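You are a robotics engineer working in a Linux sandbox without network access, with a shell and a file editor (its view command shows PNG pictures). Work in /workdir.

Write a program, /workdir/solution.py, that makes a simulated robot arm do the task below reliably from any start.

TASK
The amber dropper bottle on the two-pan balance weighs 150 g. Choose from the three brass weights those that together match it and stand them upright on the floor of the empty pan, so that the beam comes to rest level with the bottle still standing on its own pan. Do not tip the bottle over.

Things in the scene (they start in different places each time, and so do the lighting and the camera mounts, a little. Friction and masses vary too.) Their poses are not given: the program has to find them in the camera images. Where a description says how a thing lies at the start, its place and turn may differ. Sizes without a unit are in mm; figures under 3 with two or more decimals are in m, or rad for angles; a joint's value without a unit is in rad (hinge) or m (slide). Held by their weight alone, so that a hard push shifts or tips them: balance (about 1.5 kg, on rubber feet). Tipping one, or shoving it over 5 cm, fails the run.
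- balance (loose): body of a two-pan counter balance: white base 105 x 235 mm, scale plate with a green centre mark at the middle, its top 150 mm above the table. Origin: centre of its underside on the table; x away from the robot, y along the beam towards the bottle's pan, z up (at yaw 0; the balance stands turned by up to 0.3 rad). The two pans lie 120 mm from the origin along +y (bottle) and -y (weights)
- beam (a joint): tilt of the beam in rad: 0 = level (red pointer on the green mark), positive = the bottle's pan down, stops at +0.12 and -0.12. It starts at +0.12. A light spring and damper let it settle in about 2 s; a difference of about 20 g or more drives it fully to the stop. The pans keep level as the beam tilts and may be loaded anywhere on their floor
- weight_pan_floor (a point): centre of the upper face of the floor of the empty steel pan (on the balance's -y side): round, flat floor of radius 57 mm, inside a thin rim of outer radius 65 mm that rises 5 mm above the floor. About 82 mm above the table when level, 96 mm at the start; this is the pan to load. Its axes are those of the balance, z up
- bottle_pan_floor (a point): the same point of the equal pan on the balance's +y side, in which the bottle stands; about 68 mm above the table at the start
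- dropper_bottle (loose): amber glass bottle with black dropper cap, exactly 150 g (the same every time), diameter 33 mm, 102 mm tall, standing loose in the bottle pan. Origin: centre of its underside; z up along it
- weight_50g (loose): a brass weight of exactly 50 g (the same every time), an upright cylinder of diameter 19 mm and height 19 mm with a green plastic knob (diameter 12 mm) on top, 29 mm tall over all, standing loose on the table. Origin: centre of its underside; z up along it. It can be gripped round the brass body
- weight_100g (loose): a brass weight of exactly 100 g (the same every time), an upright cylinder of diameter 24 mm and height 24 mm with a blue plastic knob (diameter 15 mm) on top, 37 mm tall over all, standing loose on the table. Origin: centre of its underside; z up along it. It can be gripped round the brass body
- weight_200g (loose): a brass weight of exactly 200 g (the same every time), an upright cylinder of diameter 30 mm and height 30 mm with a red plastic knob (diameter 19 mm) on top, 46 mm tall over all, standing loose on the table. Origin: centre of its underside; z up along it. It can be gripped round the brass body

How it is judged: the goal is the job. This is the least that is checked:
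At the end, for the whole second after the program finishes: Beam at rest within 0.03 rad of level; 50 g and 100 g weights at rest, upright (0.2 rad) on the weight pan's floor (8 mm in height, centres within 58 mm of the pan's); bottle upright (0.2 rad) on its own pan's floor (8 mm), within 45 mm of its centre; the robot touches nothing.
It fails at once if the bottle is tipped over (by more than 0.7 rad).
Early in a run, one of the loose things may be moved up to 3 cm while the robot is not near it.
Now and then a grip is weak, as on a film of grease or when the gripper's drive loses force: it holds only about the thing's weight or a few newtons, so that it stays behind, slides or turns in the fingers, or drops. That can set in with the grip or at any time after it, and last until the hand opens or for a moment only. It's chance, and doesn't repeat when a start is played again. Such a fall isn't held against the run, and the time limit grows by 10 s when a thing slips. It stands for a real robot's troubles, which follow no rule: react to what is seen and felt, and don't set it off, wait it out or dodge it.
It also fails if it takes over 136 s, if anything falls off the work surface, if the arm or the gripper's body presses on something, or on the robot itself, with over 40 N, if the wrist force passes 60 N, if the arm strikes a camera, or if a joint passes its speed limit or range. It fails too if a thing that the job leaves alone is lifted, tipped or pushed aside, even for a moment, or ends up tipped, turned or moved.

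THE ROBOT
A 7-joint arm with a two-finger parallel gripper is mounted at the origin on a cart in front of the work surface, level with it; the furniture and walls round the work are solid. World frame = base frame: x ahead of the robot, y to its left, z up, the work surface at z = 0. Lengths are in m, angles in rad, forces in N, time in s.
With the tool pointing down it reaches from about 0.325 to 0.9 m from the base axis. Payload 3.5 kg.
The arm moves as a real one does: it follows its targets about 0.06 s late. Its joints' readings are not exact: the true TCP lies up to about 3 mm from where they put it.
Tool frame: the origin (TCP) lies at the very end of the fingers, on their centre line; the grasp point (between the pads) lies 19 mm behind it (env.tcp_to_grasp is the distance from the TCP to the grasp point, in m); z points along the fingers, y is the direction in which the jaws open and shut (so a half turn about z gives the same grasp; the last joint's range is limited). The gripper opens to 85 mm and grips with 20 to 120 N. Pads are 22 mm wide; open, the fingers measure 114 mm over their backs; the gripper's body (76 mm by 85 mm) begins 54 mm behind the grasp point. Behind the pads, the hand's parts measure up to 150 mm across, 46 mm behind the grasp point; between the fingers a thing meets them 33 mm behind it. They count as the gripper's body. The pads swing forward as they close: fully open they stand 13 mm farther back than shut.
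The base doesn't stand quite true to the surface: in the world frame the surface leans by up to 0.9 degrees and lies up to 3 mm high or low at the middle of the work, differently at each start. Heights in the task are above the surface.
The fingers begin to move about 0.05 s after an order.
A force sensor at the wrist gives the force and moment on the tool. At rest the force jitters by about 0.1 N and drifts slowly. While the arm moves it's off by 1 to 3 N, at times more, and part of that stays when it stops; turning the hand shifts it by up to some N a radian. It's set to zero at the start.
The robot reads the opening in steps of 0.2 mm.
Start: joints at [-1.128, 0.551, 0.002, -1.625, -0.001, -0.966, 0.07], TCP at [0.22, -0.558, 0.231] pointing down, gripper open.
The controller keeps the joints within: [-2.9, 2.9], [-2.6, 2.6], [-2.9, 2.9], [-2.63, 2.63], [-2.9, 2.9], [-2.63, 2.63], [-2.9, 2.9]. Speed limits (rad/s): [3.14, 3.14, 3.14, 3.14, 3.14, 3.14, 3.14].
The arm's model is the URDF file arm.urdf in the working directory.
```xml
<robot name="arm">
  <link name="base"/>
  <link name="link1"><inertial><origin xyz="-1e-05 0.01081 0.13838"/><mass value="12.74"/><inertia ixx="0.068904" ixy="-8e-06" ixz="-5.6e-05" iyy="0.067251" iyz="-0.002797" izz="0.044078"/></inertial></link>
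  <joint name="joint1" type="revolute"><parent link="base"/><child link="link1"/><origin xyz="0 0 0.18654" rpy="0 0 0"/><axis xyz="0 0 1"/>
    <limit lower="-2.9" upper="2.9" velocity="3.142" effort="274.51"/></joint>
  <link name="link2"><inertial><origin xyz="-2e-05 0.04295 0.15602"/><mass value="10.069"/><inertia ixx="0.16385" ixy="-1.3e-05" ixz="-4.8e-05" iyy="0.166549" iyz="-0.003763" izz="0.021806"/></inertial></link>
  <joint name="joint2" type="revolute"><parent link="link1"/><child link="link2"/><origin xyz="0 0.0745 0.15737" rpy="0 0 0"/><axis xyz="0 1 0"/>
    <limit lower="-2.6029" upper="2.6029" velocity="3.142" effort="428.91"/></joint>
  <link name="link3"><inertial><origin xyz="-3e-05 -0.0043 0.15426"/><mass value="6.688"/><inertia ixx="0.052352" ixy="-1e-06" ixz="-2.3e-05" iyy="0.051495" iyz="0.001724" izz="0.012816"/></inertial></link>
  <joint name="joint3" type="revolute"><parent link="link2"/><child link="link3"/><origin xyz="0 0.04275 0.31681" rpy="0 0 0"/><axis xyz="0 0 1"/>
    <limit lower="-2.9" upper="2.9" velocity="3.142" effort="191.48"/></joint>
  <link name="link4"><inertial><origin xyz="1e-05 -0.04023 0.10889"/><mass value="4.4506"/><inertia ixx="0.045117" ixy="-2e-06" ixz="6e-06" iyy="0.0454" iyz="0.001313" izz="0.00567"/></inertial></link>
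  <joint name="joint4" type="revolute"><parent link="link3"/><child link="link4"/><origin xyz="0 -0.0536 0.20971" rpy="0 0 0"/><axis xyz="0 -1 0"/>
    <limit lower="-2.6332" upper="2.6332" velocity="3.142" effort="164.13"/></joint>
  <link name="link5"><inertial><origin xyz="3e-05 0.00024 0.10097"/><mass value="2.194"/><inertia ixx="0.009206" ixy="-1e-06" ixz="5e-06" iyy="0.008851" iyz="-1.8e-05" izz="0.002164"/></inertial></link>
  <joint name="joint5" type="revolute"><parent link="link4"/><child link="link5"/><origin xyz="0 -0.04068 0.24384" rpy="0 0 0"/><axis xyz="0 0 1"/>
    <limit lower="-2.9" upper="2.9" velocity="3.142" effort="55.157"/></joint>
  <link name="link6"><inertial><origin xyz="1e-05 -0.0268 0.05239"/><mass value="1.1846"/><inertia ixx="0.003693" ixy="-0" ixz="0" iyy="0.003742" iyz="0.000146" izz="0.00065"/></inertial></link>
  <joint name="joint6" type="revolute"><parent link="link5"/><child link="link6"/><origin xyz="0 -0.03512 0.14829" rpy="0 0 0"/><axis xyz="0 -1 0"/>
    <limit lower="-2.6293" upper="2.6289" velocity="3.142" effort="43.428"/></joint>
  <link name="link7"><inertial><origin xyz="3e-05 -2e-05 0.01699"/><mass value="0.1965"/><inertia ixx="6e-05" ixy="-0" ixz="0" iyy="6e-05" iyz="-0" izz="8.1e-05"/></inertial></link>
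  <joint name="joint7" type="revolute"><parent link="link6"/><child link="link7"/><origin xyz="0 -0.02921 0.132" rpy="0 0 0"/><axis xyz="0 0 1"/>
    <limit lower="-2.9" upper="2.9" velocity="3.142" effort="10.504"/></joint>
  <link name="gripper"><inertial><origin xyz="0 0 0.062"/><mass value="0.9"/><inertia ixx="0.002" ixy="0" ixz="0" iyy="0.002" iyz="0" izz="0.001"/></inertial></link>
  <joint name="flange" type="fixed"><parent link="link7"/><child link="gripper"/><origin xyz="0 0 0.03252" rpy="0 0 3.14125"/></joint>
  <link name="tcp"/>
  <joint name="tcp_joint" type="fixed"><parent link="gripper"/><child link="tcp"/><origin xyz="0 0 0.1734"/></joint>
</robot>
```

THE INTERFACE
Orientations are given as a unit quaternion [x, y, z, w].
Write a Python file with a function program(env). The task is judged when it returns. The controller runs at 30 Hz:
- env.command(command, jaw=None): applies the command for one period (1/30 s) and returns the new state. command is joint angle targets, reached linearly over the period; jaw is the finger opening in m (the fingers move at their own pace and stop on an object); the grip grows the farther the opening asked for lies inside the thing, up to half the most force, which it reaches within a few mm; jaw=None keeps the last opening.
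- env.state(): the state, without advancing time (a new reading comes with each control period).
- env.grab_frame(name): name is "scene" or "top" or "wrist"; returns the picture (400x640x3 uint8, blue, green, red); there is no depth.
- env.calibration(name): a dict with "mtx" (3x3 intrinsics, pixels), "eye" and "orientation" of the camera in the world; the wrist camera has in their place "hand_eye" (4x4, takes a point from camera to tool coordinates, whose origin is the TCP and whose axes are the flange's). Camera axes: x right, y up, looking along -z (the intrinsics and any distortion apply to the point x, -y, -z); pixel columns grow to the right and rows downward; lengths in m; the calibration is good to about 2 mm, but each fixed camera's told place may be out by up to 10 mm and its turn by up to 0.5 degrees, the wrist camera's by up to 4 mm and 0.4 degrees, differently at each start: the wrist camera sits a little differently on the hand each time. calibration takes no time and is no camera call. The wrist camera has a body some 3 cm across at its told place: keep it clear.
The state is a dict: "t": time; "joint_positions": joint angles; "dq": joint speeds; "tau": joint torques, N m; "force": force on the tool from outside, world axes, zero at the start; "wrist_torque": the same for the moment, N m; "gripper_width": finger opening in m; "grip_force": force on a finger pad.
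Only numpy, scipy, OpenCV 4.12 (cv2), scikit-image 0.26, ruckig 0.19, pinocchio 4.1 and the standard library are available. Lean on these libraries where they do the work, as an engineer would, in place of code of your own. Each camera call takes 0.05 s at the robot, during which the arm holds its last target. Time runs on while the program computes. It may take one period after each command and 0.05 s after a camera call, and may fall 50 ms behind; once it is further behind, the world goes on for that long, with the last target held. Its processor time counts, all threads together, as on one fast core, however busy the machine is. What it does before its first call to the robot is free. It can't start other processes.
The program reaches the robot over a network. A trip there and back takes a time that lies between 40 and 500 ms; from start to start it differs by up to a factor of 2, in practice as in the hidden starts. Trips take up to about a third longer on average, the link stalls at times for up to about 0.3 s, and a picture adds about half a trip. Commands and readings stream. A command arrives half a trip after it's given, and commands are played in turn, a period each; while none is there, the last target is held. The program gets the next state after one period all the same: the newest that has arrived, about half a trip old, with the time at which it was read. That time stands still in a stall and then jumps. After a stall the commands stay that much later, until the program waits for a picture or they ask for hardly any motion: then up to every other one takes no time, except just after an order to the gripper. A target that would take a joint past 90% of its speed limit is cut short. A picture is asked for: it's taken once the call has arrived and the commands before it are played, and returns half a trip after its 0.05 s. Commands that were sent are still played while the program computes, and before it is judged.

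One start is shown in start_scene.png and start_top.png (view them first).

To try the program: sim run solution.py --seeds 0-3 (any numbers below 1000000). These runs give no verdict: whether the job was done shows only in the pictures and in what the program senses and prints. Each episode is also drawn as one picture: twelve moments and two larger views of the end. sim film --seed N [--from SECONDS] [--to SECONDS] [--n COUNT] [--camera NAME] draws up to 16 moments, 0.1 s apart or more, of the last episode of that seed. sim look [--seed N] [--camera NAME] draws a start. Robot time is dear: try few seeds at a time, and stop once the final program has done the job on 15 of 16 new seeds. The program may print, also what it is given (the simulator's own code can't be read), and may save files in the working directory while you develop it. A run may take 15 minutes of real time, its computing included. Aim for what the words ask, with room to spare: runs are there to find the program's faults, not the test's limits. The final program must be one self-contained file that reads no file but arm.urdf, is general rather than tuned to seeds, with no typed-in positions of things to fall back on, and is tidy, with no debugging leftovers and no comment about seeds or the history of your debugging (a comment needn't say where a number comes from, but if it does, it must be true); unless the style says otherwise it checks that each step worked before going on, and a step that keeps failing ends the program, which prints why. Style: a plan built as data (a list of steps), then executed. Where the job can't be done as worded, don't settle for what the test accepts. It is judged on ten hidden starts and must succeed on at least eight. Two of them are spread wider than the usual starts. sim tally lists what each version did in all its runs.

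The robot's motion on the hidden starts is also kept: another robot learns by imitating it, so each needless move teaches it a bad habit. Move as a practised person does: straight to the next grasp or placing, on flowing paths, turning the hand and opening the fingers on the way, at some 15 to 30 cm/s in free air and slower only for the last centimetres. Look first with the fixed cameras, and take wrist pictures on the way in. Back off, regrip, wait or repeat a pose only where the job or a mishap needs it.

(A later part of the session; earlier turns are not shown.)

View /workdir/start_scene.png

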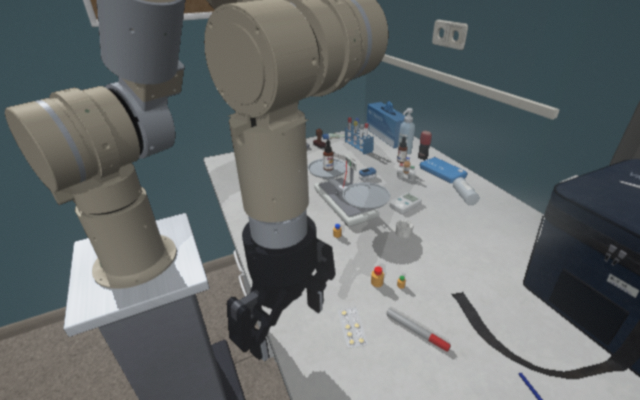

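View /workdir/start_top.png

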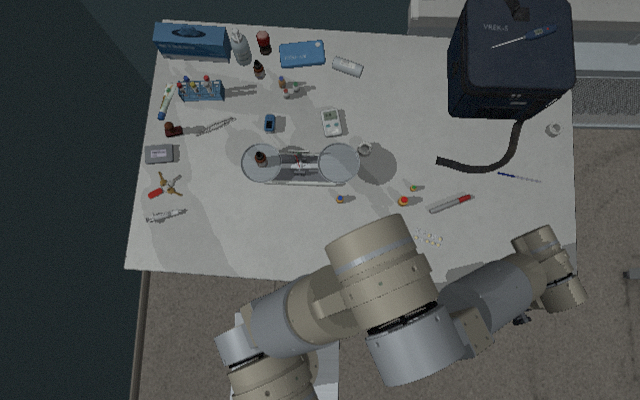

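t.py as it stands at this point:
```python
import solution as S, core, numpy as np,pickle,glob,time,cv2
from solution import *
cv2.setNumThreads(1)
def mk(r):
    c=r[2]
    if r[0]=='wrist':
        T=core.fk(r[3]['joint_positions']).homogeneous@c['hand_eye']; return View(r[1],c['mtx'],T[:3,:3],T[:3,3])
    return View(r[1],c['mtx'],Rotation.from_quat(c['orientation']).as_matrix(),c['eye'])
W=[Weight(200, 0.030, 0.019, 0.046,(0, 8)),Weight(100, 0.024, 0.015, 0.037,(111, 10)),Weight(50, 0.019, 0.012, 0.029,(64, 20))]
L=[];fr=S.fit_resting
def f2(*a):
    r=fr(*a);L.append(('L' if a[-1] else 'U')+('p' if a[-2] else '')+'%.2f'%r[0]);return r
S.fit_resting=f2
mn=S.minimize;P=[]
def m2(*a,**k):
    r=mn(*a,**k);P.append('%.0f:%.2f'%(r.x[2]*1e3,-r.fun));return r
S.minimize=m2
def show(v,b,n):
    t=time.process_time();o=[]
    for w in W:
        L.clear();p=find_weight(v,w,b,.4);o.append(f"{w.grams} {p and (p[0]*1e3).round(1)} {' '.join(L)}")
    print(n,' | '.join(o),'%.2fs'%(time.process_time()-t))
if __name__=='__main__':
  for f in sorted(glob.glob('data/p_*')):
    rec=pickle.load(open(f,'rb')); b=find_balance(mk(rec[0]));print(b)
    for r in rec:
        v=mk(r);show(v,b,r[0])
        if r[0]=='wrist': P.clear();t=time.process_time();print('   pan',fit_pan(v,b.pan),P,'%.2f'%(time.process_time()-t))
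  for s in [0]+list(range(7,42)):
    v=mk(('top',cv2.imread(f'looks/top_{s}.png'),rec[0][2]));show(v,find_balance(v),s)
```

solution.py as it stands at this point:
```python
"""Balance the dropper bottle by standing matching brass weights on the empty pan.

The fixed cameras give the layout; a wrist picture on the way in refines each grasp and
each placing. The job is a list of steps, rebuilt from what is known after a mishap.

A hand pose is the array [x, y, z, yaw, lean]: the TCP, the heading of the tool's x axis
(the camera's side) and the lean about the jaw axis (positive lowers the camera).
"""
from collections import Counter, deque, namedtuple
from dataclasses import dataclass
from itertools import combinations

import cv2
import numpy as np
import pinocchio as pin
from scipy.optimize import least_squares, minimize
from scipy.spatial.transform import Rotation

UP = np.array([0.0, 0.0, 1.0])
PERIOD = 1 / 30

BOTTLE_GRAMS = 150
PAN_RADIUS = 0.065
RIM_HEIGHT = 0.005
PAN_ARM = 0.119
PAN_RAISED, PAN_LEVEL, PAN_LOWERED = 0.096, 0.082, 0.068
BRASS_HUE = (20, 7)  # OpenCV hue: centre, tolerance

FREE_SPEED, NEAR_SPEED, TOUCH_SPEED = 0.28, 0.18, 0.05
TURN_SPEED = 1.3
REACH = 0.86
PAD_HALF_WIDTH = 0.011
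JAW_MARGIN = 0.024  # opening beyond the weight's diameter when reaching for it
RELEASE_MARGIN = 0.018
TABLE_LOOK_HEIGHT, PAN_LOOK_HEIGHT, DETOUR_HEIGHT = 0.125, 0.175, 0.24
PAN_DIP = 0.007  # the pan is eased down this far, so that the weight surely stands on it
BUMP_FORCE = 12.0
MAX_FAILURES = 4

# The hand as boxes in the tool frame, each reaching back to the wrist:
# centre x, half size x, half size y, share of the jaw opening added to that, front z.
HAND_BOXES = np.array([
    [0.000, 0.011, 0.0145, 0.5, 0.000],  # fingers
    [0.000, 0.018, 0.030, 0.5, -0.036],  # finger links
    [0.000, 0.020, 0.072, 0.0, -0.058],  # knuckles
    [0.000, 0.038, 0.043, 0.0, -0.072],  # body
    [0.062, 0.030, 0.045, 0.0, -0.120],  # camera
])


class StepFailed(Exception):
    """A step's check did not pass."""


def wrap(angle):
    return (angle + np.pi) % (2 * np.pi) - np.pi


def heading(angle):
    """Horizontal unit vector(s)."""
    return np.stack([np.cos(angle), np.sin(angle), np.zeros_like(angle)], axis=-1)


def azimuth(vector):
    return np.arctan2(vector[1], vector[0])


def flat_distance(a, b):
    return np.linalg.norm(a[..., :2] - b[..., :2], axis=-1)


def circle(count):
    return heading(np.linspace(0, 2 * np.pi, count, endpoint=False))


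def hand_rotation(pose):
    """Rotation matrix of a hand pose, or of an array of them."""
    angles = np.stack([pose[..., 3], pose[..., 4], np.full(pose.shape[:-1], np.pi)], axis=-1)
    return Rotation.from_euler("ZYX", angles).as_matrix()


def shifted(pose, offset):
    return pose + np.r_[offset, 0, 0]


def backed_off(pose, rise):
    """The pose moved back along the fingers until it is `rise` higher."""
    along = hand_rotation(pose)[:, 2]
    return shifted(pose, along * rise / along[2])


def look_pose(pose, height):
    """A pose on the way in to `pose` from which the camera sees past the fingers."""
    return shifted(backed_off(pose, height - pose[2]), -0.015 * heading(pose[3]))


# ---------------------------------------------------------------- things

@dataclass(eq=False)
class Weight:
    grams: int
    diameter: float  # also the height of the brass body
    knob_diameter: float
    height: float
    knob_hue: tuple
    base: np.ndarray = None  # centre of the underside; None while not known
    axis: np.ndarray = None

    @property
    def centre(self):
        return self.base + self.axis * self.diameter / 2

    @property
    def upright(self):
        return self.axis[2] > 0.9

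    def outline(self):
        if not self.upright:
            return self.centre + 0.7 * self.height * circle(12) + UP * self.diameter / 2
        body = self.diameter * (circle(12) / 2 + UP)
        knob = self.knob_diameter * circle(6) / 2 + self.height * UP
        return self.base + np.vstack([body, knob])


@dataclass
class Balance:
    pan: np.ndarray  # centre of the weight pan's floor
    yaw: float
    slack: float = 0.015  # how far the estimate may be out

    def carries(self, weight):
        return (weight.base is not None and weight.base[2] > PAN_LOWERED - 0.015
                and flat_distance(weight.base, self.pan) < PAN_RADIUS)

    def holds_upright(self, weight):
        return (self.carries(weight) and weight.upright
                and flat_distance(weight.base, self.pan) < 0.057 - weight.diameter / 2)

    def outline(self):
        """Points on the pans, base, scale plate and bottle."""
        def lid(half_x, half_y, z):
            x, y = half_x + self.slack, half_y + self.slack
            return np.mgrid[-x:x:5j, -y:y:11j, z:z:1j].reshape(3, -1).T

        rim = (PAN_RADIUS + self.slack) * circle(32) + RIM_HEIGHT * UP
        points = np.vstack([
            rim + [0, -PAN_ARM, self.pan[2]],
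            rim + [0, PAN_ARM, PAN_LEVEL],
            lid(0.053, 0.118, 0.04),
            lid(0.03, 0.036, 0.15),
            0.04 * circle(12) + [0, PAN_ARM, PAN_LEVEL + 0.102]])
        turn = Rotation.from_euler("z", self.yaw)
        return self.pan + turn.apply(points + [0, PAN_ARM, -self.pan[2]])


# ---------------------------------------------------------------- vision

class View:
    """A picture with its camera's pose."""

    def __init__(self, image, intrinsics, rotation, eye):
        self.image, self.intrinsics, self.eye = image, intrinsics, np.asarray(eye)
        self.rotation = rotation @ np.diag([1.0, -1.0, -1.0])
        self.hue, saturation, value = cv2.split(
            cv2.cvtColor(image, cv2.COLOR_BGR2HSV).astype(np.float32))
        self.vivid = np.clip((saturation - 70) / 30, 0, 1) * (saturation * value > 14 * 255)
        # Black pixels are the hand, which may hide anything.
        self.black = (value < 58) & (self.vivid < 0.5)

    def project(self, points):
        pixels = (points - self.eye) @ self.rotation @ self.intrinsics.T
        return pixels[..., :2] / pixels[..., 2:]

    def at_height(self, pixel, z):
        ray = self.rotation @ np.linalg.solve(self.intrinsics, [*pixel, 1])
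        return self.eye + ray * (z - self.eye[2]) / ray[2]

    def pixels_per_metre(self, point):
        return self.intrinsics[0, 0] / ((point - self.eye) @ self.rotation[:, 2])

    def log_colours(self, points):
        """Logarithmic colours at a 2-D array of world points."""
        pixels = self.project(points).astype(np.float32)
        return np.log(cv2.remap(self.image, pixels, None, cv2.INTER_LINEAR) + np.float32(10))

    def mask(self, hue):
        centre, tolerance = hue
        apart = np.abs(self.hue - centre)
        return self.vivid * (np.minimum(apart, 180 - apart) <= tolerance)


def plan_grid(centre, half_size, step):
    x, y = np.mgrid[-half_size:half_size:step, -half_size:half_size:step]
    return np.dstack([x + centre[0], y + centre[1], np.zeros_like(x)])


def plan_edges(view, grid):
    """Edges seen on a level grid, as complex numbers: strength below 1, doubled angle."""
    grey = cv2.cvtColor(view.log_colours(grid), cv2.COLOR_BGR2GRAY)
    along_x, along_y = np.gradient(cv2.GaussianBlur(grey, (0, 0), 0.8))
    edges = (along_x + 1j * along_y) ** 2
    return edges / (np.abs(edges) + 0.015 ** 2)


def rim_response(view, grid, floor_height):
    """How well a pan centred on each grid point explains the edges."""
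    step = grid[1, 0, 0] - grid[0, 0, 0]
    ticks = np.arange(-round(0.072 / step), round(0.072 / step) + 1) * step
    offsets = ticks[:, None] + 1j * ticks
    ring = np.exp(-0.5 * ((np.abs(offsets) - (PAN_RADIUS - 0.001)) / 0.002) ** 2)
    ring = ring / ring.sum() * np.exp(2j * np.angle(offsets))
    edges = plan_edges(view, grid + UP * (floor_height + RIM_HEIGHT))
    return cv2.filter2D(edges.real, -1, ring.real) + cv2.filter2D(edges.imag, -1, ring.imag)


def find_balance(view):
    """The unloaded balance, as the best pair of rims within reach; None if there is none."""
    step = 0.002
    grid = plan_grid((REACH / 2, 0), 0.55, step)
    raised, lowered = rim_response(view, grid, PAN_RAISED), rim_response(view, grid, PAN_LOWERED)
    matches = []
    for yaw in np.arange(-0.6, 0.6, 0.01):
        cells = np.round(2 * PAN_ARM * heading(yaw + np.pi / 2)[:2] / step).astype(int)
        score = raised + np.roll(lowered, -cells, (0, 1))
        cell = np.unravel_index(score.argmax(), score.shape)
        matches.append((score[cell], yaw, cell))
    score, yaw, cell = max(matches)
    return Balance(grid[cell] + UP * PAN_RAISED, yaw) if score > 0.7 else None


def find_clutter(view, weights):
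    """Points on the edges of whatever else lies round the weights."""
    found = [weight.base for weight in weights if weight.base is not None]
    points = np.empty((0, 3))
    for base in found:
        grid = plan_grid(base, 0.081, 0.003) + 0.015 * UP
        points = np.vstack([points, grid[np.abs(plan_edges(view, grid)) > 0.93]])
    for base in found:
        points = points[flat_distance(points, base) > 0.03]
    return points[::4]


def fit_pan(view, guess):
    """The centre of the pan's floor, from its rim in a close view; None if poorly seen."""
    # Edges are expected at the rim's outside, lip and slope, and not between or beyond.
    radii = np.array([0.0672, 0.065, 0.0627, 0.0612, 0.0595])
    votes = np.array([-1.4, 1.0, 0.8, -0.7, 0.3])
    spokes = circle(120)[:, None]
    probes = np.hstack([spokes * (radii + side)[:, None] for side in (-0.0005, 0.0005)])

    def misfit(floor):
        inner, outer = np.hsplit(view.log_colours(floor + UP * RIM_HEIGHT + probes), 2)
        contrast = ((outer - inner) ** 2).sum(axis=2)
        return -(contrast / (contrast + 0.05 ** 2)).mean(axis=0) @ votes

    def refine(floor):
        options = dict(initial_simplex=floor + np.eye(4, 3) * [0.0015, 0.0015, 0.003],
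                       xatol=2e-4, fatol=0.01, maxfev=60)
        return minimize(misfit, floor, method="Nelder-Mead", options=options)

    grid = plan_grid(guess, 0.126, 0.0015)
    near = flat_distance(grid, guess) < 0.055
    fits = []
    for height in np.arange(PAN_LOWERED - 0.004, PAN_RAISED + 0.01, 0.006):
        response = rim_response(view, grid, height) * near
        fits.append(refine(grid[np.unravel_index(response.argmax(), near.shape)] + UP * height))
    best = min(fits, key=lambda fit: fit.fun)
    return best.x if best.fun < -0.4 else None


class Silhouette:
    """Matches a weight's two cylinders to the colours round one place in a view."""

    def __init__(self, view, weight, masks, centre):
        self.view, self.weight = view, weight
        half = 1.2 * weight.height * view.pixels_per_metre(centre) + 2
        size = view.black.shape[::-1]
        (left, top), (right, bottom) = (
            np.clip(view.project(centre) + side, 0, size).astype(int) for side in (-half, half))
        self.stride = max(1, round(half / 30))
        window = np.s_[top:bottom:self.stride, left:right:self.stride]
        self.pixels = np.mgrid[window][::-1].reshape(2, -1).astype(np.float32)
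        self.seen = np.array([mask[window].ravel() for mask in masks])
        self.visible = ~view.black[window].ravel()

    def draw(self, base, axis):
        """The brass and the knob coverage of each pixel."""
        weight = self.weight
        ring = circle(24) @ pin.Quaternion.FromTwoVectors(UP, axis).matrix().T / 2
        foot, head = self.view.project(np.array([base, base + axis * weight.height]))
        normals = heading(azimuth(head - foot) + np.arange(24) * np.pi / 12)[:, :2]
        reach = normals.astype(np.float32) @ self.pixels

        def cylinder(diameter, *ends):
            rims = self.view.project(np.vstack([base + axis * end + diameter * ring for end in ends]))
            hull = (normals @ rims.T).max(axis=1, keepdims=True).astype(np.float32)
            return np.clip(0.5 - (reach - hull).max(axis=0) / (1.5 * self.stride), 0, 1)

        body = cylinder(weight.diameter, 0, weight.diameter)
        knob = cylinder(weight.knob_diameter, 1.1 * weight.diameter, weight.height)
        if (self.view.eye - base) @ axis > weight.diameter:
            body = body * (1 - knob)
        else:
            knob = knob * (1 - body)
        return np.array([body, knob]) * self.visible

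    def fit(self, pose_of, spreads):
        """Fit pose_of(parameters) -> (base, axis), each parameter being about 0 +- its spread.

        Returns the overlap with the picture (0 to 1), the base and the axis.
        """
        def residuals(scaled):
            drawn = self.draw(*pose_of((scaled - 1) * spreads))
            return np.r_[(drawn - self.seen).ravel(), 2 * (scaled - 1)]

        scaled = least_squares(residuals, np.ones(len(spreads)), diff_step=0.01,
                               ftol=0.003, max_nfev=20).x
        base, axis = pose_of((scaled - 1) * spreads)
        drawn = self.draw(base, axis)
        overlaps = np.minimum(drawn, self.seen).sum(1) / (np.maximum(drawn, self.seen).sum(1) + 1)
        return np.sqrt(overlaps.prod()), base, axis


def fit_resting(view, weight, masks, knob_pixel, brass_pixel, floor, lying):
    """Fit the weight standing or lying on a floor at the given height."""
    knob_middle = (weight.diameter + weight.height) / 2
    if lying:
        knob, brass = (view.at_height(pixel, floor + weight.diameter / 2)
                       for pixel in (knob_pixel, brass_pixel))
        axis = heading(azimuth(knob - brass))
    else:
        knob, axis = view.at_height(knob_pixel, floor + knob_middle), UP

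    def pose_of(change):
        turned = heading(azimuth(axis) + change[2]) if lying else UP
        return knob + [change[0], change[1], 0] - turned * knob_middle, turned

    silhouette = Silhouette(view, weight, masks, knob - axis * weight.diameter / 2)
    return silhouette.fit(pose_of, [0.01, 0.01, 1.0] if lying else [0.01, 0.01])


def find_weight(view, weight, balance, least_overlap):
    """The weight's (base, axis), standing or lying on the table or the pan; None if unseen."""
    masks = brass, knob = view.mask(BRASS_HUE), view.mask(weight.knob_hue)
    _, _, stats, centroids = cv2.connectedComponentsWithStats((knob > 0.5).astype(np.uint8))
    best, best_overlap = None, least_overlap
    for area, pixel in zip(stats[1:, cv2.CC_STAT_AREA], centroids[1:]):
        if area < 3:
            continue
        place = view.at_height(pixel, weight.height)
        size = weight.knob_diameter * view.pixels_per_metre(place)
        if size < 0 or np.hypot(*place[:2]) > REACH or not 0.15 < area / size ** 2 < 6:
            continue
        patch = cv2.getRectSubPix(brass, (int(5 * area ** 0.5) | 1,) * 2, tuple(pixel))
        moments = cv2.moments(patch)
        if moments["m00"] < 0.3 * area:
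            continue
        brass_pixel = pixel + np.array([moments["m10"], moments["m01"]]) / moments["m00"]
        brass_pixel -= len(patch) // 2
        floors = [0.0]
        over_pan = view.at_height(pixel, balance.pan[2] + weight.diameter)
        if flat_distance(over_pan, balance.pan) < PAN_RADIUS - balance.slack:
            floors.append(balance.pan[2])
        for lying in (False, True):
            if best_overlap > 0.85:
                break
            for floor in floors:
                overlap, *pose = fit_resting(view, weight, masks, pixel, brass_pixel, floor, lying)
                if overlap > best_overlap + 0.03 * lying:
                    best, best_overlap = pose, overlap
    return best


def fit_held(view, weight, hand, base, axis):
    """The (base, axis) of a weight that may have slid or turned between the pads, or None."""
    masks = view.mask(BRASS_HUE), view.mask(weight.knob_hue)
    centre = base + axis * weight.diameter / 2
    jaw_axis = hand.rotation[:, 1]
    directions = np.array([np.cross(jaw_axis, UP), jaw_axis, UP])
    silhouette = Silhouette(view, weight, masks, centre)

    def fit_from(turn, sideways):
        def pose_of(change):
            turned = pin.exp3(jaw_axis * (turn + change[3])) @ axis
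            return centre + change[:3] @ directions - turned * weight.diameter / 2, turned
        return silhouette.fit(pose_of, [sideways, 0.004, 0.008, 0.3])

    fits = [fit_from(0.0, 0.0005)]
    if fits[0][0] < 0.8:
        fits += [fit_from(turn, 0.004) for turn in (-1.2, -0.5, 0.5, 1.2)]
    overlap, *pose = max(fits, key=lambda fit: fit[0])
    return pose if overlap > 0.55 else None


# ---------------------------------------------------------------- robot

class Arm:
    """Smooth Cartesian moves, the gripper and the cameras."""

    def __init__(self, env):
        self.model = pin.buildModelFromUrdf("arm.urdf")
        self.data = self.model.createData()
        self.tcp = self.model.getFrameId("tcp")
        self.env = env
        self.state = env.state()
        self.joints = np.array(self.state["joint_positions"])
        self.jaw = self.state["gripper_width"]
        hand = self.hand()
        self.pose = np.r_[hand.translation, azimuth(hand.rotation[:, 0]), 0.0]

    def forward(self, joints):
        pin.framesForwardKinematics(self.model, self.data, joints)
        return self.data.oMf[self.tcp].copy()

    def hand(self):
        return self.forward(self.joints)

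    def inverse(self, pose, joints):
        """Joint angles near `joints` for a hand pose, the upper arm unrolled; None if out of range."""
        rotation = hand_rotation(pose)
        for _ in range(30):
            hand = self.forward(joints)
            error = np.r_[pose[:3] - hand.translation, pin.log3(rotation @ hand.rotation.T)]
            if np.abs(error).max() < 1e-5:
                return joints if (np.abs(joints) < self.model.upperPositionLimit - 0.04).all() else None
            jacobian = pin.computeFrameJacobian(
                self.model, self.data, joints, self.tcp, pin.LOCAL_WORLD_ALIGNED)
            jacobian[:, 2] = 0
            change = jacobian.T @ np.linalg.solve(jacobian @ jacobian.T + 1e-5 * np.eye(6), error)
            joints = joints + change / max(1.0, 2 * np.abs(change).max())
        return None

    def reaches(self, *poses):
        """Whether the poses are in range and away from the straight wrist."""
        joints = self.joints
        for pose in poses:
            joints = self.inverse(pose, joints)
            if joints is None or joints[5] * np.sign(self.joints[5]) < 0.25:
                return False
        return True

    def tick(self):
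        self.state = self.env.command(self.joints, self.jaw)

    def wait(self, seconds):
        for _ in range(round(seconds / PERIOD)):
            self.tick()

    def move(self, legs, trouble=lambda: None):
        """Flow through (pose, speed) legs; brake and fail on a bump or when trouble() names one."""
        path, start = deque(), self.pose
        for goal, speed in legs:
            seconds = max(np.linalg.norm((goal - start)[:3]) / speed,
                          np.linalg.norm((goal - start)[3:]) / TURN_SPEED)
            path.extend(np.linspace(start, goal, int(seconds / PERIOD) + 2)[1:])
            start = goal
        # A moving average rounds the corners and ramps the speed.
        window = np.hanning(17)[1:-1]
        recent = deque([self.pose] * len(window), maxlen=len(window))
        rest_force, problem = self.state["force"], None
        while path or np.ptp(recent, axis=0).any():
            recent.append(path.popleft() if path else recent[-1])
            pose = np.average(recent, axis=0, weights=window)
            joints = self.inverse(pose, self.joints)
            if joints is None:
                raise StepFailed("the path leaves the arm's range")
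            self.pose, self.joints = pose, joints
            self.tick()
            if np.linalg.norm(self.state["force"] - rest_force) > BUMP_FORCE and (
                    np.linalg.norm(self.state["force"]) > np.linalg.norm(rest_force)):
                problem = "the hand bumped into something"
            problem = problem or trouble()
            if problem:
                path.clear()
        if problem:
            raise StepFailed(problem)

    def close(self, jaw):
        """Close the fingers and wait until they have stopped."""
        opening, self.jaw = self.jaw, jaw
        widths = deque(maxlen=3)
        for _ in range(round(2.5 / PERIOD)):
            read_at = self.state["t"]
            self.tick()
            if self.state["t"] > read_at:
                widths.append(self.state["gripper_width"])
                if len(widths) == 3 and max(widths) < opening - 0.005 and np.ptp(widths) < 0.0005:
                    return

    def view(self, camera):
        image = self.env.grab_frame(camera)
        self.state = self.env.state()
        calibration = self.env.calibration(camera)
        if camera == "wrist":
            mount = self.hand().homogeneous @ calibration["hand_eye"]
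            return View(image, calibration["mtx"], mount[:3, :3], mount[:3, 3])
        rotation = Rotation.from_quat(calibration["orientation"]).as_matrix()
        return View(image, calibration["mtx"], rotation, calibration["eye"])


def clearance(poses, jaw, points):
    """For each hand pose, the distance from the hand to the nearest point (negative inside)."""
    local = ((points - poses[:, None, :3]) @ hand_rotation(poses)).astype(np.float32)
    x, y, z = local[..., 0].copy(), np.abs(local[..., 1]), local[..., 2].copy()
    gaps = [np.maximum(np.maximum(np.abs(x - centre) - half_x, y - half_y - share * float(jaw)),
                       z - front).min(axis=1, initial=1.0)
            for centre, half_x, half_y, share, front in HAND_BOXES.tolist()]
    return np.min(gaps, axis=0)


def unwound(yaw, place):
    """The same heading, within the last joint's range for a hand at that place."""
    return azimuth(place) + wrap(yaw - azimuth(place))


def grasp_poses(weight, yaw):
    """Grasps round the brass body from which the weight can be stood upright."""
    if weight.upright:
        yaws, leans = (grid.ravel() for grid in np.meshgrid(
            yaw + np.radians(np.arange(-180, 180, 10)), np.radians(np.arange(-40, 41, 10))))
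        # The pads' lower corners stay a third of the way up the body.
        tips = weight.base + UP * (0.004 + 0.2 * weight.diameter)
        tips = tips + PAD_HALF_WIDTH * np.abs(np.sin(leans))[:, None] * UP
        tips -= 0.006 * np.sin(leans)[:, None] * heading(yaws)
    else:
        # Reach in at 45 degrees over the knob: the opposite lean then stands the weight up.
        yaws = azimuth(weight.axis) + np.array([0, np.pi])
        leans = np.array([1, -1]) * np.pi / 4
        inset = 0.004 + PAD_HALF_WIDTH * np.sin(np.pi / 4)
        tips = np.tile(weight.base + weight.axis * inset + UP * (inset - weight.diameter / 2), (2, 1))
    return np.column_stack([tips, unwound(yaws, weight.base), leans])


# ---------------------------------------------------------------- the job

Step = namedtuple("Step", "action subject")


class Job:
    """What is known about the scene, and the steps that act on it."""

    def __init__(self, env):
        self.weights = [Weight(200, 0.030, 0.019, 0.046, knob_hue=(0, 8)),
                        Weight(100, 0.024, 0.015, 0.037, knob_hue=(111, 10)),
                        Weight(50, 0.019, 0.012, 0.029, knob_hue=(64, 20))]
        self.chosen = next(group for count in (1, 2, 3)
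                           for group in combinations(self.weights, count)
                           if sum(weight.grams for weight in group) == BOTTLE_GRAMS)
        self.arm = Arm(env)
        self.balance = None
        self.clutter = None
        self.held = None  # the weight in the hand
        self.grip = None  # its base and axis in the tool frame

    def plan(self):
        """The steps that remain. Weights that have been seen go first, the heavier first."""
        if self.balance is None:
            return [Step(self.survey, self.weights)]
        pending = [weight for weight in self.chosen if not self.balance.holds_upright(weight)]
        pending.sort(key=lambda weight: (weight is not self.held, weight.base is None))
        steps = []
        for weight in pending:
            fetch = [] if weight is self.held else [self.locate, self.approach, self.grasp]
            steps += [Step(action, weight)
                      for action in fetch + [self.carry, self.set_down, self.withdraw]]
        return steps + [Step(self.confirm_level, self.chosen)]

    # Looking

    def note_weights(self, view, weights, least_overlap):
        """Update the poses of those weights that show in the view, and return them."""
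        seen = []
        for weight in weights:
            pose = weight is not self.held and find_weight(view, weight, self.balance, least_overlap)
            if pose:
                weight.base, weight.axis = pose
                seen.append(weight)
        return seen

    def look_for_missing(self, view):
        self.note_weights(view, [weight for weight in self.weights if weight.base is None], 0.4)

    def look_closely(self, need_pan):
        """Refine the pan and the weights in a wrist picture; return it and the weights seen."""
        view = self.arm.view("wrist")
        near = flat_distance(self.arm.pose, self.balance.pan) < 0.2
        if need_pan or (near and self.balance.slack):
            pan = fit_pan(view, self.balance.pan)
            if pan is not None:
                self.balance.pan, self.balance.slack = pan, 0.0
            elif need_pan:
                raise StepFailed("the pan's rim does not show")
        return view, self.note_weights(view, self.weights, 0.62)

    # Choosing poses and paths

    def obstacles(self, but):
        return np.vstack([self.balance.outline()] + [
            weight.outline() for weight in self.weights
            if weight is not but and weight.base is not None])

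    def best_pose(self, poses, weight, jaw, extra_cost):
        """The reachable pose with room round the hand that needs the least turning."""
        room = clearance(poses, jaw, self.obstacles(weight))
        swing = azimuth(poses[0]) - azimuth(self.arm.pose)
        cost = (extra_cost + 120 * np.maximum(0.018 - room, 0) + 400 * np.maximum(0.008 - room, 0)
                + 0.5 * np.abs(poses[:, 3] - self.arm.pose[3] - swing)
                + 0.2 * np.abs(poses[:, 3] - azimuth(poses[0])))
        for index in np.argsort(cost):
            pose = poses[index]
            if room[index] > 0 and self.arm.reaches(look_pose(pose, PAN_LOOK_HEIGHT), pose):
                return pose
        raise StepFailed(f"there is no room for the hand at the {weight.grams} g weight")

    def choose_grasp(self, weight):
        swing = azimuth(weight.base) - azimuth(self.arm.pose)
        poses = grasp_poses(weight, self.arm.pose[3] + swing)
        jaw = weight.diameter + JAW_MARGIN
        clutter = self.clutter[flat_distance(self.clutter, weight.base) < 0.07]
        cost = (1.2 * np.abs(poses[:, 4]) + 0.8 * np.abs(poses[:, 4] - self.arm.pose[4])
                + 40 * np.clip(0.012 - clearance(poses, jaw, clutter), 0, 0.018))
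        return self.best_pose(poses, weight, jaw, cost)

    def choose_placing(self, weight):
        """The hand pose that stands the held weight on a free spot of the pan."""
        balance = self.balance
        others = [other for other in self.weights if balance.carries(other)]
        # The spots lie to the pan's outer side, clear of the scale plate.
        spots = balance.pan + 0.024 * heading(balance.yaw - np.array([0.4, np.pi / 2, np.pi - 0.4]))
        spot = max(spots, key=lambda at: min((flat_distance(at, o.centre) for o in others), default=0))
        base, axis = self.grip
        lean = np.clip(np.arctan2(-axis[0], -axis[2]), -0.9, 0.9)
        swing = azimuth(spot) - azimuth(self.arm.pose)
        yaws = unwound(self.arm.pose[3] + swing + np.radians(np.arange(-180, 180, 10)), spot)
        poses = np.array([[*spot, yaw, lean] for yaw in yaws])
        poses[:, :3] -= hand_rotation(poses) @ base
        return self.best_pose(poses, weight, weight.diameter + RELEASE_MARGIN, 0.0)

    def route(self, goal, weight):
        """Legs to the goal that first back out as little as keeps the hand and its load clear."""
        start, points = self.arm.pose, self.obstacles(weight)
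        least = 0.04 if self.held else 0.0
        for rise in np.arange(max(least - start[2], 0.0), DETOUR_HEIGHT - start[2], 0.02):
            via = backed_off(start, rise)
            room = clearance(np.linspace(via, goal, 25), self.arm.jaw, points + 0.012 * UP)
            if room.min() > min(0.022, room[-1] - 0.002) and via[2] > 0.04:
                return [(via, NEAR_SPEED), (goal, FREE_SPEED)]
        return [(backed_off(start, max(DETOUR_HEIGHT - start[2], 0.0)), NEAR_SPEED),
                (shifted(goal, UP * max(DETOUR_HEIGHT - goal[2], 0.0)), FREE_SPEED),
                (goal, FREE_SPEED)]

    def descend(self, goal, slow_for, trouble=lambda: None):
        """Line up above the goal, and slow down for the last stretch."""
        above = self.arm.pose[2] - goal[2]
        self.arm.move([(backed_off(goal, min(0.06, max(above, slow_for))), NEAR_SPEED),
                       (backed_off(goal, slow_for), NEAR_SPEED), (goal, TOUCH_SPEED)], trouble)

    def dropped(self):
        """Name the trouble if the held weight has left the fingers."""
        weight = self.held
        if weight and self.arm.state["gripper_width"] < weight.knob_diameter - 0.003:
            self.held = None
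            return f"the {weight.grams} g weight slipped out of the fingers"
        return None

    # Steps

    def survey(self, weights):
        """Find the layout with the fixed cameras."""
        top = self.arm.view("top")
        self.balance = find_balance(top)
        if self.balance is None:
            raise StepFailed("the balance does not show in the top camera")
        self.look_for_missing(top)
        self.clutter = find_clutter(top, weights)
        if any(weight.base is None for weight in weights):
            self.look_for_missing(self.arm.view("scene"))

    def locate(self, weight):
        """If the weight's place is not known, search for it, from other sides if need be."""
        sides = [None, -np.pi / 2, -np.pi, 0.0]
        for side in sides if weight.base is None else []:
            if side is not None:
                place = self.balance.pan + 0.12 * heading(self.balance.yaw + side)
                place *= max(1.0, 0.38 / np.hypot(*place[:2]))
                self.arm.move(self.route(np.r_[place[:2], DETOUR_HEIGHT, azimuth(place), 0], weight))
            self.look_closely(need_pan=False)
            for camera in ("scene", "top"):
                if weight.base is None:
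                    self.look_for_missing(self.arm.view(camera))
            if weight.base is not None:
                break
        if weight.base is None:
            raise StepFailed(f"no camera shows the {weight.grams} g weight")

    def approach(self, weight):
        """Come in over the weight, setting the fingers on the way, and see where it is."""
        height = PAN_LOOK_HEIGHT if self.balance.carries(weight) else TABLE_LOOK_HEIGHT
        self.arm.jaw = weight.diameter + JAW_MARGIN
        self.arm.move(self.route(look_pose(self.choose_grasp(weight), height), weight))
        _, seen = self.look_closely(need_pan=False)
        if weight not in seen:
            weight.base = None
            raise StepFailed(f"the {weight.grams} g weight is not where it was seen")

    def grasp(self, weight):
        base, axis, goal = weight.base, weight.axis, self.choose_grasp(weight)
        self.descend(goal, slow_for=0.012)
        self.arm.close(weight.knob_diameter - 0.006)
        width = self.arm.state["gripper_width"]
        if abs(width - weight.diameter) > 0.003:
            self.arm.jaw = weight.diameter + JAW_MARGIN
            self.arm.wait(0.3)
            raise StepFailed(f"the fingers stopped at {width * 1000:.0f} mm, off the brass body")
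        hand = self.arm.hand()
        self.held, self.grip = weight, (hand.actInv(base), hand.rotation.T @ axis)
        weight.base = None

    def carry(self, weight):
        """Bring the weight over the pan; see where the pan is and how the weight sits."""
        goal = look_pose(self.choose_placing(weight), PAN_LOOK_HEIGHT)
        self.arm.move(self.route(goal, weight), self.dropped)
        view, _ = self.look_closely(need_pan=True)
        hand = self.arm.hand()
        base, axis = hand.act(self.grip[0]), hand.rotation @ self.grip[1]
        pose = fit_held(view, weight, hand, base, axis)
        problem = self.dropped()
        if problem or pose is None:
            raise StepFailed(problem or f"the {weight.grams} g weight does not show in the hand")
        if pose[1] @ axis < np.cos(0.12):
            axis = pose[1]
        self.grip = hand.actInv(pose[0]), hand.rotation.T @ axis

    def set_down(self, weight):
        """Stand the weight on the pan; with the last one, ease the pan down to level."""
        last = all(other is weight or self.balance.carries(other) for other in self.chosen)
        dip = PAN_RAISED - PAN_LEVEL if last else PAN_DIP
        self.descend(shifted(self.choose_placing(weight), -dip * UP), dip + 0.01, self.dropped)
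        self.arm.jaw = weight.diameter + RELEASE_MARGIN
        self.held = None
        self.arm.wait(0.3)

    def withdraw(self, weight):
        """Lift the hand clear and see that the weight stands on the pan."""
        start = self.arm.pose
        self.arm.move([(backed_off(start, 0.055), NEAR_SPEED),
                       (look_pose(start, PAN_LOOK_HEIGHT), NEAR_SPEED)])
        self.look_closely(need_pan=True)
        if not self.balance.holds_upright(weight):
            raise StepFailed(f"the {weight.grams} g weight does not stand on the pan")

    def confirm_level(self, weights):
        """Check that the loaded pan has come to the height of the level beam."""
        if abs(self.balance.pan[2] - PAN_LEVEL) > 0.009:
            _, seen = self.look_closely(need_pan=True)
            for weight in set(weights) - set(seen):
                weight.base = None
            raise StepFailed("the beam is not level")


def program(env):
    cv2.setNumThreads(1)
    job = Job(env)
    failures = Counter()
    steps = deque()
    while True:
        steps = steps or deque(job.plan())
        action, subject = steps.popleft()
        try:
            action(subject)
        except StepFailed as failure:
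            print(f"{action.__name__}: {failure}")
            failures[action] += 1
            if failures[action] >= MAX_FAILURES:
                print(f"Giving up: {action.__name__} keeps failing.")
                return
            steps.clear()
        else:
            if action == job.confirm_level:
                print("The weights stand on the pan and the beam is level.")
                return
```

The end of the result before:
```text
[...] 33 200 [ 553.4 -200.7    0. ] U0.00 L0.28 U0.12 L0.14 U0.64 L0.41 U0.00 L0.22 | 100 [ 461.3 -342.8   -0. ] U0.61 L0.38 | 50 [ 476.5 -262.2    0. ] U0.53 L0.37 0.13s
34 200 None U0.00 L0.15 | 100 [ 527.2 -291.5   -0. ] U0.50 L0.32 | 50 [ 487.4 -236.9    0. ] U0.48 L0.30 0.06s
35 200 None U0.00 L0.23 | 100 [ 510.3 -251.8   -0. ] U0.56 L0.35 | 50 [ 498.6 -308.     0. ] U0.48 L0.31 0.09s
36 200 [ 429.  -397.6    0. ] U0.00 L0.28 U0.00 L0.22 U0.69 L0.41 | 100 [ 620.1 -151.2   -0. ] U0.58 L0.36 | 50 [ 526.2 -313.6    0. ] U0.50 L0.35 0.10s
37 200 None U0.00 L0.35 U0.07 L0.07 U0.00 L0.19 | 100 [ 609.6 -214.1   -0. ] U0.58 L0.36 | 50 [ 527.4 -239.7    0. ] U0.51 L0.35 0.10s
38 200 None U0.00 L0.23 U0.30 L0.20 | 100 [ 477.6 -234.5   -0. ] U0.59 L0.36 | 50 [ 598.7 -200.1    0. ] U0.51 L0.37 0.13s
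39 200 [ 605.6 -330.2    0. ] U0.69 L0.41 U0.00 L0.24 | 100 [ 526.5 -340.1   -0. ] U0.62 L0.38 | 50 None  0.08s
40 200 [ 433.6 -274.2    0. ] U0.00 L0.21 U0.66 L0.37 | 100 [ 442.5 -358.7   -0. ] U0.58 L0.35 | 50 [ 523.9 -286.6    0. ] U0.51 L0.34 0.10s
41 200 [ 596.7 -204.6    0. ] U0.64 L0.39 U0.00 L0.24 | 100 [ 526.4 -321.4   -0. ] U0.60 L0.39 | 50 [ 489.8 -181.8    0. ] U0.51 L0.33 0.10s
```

```bash
cd /workdir; python3 - <<'E'
s=open('solution.py').read()
def rep(a,b):
    global s
    assert s.count(a)==1,a
    s=s.replace(a,b)
rep("""[0.0672, 0.065, 0.0627, 0.0612, 0.0595])
    votes = np.array([-1.4, 1.0, 0.8, -0.7, 0.3])""","""[0.072, 0.0695, 0.0672, 0.065, 0.0627, 0.0612, 0.0595, 0.054])
    votes = np.array([-0.4, -0.4, -0.7, 1.0, 0.8, -0.5, 0.4, -0.2])""")
rep("def fit_pan(view, guess):","def fit_pan(view, guess, lowest, highest):")
rep("""        return minimize(misfit, floor, method="Nelder-Mead", options=options)""","""        bounds = [(None, None), (None, None), (lowest, highest)]
        return minimize(misfit, floor, method="Nelder-Mead", bounds=bounds, options=options)""")
rep("np.arange(PAN_LOWERED - 0.004, PAN_RAISED + 0.01, 0.006)","np.arange(lowest + 0.002, highest, 0.006)")
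rep("""    def look_closely(self, need_pan):
        \"\"\"Refine the pan and the weights in a wrist picture; return it and the weights seen.\"\"\"
        view = self.arm.view("wrist")
        near = flat_distance(self.arm.pose, self.balance.pan) < 0.2
        if need_pan or (near and self.balance.slack):
            pan = fit_pan(view, self.balance.pan)
            if pan is not None:
                self.balance.pan, self.balance.slack = pan, 0.0
            elif need_pan:
                raise StepFailed("the pan's rim does not show")
        return view, self.note_weights(view, self.weights, 0.62)
""","""    def note_pan(self, view, lowest, highest):
        pan = fit_pan(view, self.balance.pan, lowest, highest)
        if pan is not None:
            self.balance.pan, self.balance.slack = pan, 0.0
        return pan is not None

    def look_at_table(self):
        \"\"\"Refine the weights, and the pan if it is near, in a wrist picture; return those seen.\"\"\"
        view = self.arm.view("wrist")
        if self.balance.slack and flat_distance(self.arm.pose, self.balance.pan) < 0.2:
            self.note_pan(view, PAN_RAISED - 0.002, PAN_RAISED + 0.004)
        return self.note_weights(view, self.weights, CLOSE_OVERLAP)

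    def look_at_pan(self, lowest):
        \"\"\"Refine the pan and the weights in a wrist picture, and return the picture.\"\"\"
        view = self.arm.view("wrist")
        if not self.note_pan(view, lowest - HEIGHT_DOUBT, PAN_RAISED + HEIGHT_DOUBT):
            raise StepFailed("the pan's rim does not show")
        self.note_weights(view, self.weights, CLOSE_OVERLAP)
        return view
""")
rep("is None], 0.4)","is None],\n                          FAR_OVERLAP)")
rep("            self.look_closely(need_pan=False)","            self.look_at_table()")
rep("""        _, seen = self.look_closely(need_pan=False)
        if weight not in seen:""","""        if weight not in self.look_at_table():""")
rep("view, _ = self.look_closely(need_pan=True)","view = self.look_at_pan(lowest=PAN_RAISED)\n        self.raised_height = self.balance.pan[2]")
rep("        self.look_closely(need_pan=True)\n","        self.look_at_pan(lowest=PAN_LOWERED)\n")
rep("""        if abs(self.balance.pan[2] - PAN_LEVEL) > 0.009:
            _, seen = self.look_closely(need_pan=True)
            for weight in set(weights) - set(seen):
                weight.base = None
""","""        sunk = self.raised_height - self.balance.pan[2]
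        if abs(sunk - (PAN_RAISED - PAN_LEVEL)) > 0.006:
            for weight in weights:
                weight.base = None
            self.look_at_pan(lowest=PAN_LOWERED)
""")
rep("        self.clutter = None\n","        self.clutter = None\n        self.raised_height = PAN_RAISED  # of the pan, as the wrist camera sees it\n")
rep("BRASS_HUE = (20, 7)  # OpenCV hue: centre, tolerance\n","""HEIGHT_DOUBT = 0.012  # the surface's lean and the calibration together

BRASS_HUE = (20, 7)  # OpenCV hue: centre, tolerance
FAR_OVERLAP, CLOSE_OVERLAP = 0.38, 0.55  # least match of a weight in a fixed and a wrist picture
""")
rep("0.03 * lying","0.06 * lying")
rep("best_overlap > 0.85","best_overlap > 0.8")
open('solution.py','w').write(s)
E
sed -i 's/fit_pan(v,b.pan)/fit_pan(v,b.pan,.056,.108)/' t.py; OMP_NUM_THREADS=1 python3 t.py | grep ' pan '
cat > devtail.py <<'E'

import pickle as _p
_program=program
def program(env):
    rec=[];log=[];np.set_printoptions(precision=4,suppress=True,linewidth=200)
    class E:
        def state(s): return env.state()
        def calibration(s,n): return env.calibration(n)
        def command(s,q,j):
            st=env.command(q,HOOK(j)); log.append((np.array(q),j,st)); return st
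        def grab_frame(s,n):
            im=env.grab_frame(n); rec.append((n,im,env.calibration(n),env.state())); return im
    for n in "survey locate approach grasp carry set_down withdraw confirm_level".split():
        def mk(n,f):
            def g(s,w):
                CUR[:]=[n,s,0]
                try: f(s,w)
                finally:
                    a=s.arm; st=a.state
                    if n not in('locate','confirm_level'): print('%.1f'%st['t'],n,a.pose.round(3),'w%.4f f%.0f'%(st['gripper_width'],st['grip_force']),'pan',s.balance.pan,*([f'{x.grams}:{x.base}'+('' if x.upright else 'LYING') for x in s.weights if x.base is not None] if n in('survey','approach','withdraw') else s.grip or []))
            g.__name__=n; return g
        setattr(Job,n,mk(n,getattr(Job,n)))
    try: _program(E())
    finally:
        f='data/r_%d.pkl'%int(env.calibration('top')['eye'][0]*1e7); print(f); _p.dump((rec,log),open(f,'wb'))
CUR=[None,None,0]
def HOOK(j): return j
E
cat solution.py devtail.py > dev.py; sim run dev.py --seeds 0-1
```

```text
   pan None ['58:0.03', '63:0.03', '69:0.02', '79:0.00', '82:0.04', '88:0.05', '94:0.03', '99:0.04', '107:0.05'] 0.16
   pan [0.5898179  0.04242925 0.09835798] ['67:0.25', '69:0.20', '75:0.27', '76:0.21', '83:0.31', '87:0.50', '98:0.55', '98:0.94', '105:0.62'] 0.18
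   pan [0.58974805 0.04115634 0.0989519 ] ['58:0.22', '65:0.21', '72:0.29', '78:0.31', '83:0.18', '89:0.47', '95:0.45', '99:0.83', '106:0.42'] 0.18
   pan [ 0.60829209 -0.13830989  0.10050277] ['59:0.21', '66:0.17', '67:0.19', '78:0.12', '80:0.22', '89:0.33', '93:0.37', '101:0.42', '107:0.37'] 0.14
   pan [ 0.60752559 -0.13721857  0.09791172] ['58:0.34', '62:0.34', '71:0.22', '78:0.37', '86:0.50', '89:0.65', '98:1.10', '98:1.10', '98:1.06'] 0.21
   pan [ 0.60661308 -0.13854161  0.09629647] ['61:0.19', '67:0.12', '72:0.14', '78:0.26', '82:0.41', '89:0.49', '97:0.86', '96:0.87', '105:0.49'] 0.20
   pan [ 0.48050641 -0.138536    0.09092482] ['61:0.11', '66:0.12', '69:0.17', '76:0.15', '83:0.25', '88:0.35', '91:0.42', '101:0.37', '105:0.33'] 0.22
   pan [ 0.48474706 -0.14225684  0.09718724] ['58:0.26', '68:0.01', '74:0.23', '78:0.13', '87:0.36', '87:0.37', '97:0.86', '98:0.83', '97:0.85'] 0.25
   pan [ 0.48465998 -0.14386719  0.0980622 ] ['56:0.22', '64:0.20', '71:0.29', '78:0.27', '82:0.28', '98:0.76', '96:0.69', '100:0.62', '106:0.48'] 0.22
seed 0: ran (17.47 s, 0.88 s of it while the program computed)
  peaks (forces smoothed over 0.04 s; joint_speed as a share of its limit): {'wrist_N': 6.42, 'joint_speed': 0.9}
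  printed:
    0.5 survey [ 0.221 -0.558  0.231 -1.195  0.   ] w0.0855 f0 pan [ 0.494 -0.146  0.096] 200:[ 0.5413 -0.2493  0.    ] 100:[ 0.4818 -0.2382 -0.    ] 50:[ 0.4231 -0.1619  0.    ]
    3.7 approach [ 0.407 -0.309  0.125  0.761 -0.698] w0.0481 f0 pan [ 0.4865 -0.142   0.0965] 200:[ 0.5367 -0.2445  0.    ] 100:[ 0.4763 -0.2339 -0.    ] 50:[ 0.4158 -0.1571  0.    ]
    6.1 grasp [ 0.479 -0.232  0.016  0.604 -0.698] w0.0211 f59 pan [ 0.4865 -0.142   0.0965] [-0.0132 -0.      0.0097] [ 0.6428 -0.     -0.766 ]
    8.5 carry [ 0.443 -0.172  0.175  0.229 -0.698] w0.0211 f59 pan [ 0.4864 -0.141   0.0906] [-0.0177  0.0027  0.0138] [ 0.6428 -0.     -0.766 ]
    9.5 set_down [ 0.5   -0.154  0.117  0.124 -0.698] w0.0211 f59 pan [ 0.4864 -0.141   0.0906] [-0.0177  0.0027  0.0138] [ 0.6428 -0.     -0.766 ]
    set_down: the path leaves the arm's range
    11.1 carry [ 0.442 -0.161  0.175  0.123 -0.698] w0.0211 f59 pan [ 0.4854 -0.1412  0.0914] [-0.0188  0.003   0.0143] [ 0.6428 -0.     -0.766 ]
    13.0 set_down [ 0.508 -0.153  0.108  0.171 -0.698] w0.0211 f59 pan [ 0.4854 -0.1412  0.0914] [-0.0188  0.003   0.0143] [ 0.6428 -0.     -0.766 ]
    14.8 withdraw [ 0.438 -0.165  0.175  0.171 -0.698] w0.0420 f0 pan [ 0.4862 -0.1416  0.094 ] 200:[ 0.5354 -0.2444 -0.    ] 100:[ 0.5054 -0.1532  0.094 ] 50:[ 0.4158 -0.1571  0.    ]
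    15.7 approach [ 0.422 -0.168  0.166 -0.336 -0.459] w0.0429 f0 pan [ 0.4862 -0.1416  0.094 ] 200:[ 0.5354 -0.2444 -0.    ] 100:[ 0.5054 -0.1532  0.094 ] 50:[ 0.4158 -0.1571  0.    ]
    approach: the path leaves the arm's range
    15.7 approach [ 0.422 -0.168  0.166 -0.336 -0.459] w0.0429 f0 pan [ 0.4862 -0.1416  0.094 ] 200:[ 0.5354 -0.2444 -0.    ] 100:[ 0.5054 -0.1532  0.094 ] 50:[ 0.4158 -0.1571  0.    ]
    approach: there is no room for the hand at the 50 g weight
    15.7 approach [ 0.422 -0.168  0.166 -0.336 -0.459] w0.0429 f0 pan [ 0.4862 -0.1416  0.094 ] 200:[ 0.5354 -0.2444 -0.    ] 100:[ 0.5054 -0.1532  0.094 ] 50:[ 0.4158 -0.1571  0.    ]
    approach: there is no room for the hand at the 50 g weight
    15.7 approach [ 0.422 -0.168  0.166 -0.336 -0.459] w0.0429 f0 pan [ 0.4862 -0.1416  0.094 ] 200:[ 0.5354 -0.2444 -0.    ] 100:[ 0.5054 -0.1532  0.094 ] 50:[ 0.4158 -0.1571  0.    ]
    approach: there is no room for the hand at the 50 g weight
    Giving up: approach keeps failing.
    data/r_2121319.pkl
seed 1: ran (33.93 s, 0.47 s of it while the program computed)
  peaks (forces smoothed over 0.04 s; joint_speed as a share of its limit): {'wrist_N': 7.18, 'joint_speed': 0.4}
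  printed:
    0.5 survey [ 0.219 -0.554  0.224 -1.196  0.   ] w0.0855 f0 pan [0.61  0.096 0.096] 200:[ 0.4539 -0.2316  0.    ] 100:[ 0.59   -0.1907 -0.    ] 50:[ 0.4361 -0.304   0.    ]
    3.9 approach [ 0.576 -0.186  0.125 -0.313  0.   ] w0.0481 f0 pan [0.61  0.096 0.096] 200:[ 0.4539 -0.2316  0.    ] 100:[ 0.5971 -0.1996  0.    ] 50:[ 0.4387 -0.3147 -0.    ]
    6.2 grasp [ 0.597 -0.2    0.009 -0.323  0.   ] w0.0213 f59 pan [0.61  0.096 0.096] [ 0.     -0.      0.0088] [-0. -0. -1.]
    9.2 carry [ 0.621  0.101  0.175 -0.553  0.   ] w0.0213 f59 pan [0.6165 0.0907 0.0915] [-0.0006 -0.0026  0.0092] [-0. -0. -1.]
    10.9 set_down [ 0.64   0.085  0.094 -0.229  0.   ] w0.0213 f59 pan [0.6165 0.0907 0.0915] [-0.0006 -0.0026  0.0092] [-0. -0. -1.]
    12.8 withdraw [ 0.626  0.088  0.175 -0.229  0.   ] w0.0420 f0 pan [0.6149 0.0912 0.0917] 200:[ 0.4539 -0.2316  0.    ] 100:[0.6391 0.0895 0.0917] 50:[ 0.4387 -0.3147 -0.    ]
    15.9 approach [ 0.43  -0.302  0.125 -0.992  0.   ] w0.0429 f0 pan [0.6149 0.0912 0.0917] 200:[ 0.4633 -0.2379  0.    ] 100:[0.6391 0.0895 0.0917] 50:[ 0.4364 -0.3294 -0.    ]
    18.5 grasp [ 0.436 -0.329  0.008 -1.026  0.   ] w0.0160 f59 pan [0.6149 0.0912 0.0917] [-0.0006 -0.0026  0.0092] [-0. -0. -1.]
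    grasp: the fingers stopped at 16 mm, off the brass body
    20.3 approach [ 0.429 -0.317  0.125 -1.026  0.   ] w0.0429 f0 pan [0.6149 0.0912 0.0917] 200:[ 0.4633 -0.238   0.    ] 100:[0.6391 0.0895 0.0917] 50:[ 0.4389 -0.327  -0.    ]
    22.9 grasp [ 0.439 -0.327  0.008 -1.031  0.   ] w0.0160 f59 pan [0.6149 0.0912 0.0917] [-0.0006 -0.0026  0.0092] [-0. -0. -1.]
    grasp: the fingers stopped at 16 mm, off the brass body
    24.7 approach [ 0.431 -0.314  0.125 -1.031  0.   ] w0.0429 f0 pan [0.6149 0.0912 0.0917] 200:[ 0.4631 -0.2381  0.    ] 100:[0.6391 0.0895 0.0917] 50:[ 0.4419 -0.3257 -0.    ]
    27.2 grasp [ 0.442 -0.326  0.008 -1.036  0.   ] w0.0160 f59 pan [0.6149 0.0912 0.0917] [-0.0006 -0.0026  0.0092] [-0. -0. -1.]
    grasp: the fingers stopped at 16 mm, off the brass body
    29.1 approach [ 0.434 -0.313  0.125 -1.036  0.   ] w0.0429 f0 pan [0.6149 0.0912 0.0917] 200:[ 0.4633 -0.2381 -0.    ] 100:[0.6391 0.0895 0.0917] 50:[ 0.4447 -0.3238 -0.    ]
    32.1 grasp [ 0.445 -0.324  0.008  0.006  0.   ] w0.0160 f59 pan [0.6149 0.0912 0.0917] [-0.0006 -0.0026  0.0092] [-0. -0. -1.]
    grasp: the fingers stopped at 16 mm, off the brass body
    Giving up: grasp keeps failing.
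    data/r_2247773.pkl
seed 0 drawn, picture: /workdir/pics/film_7_0.png
seed 1 drawn, picture: /workdir/pics/film_7_1.png
2 run
```

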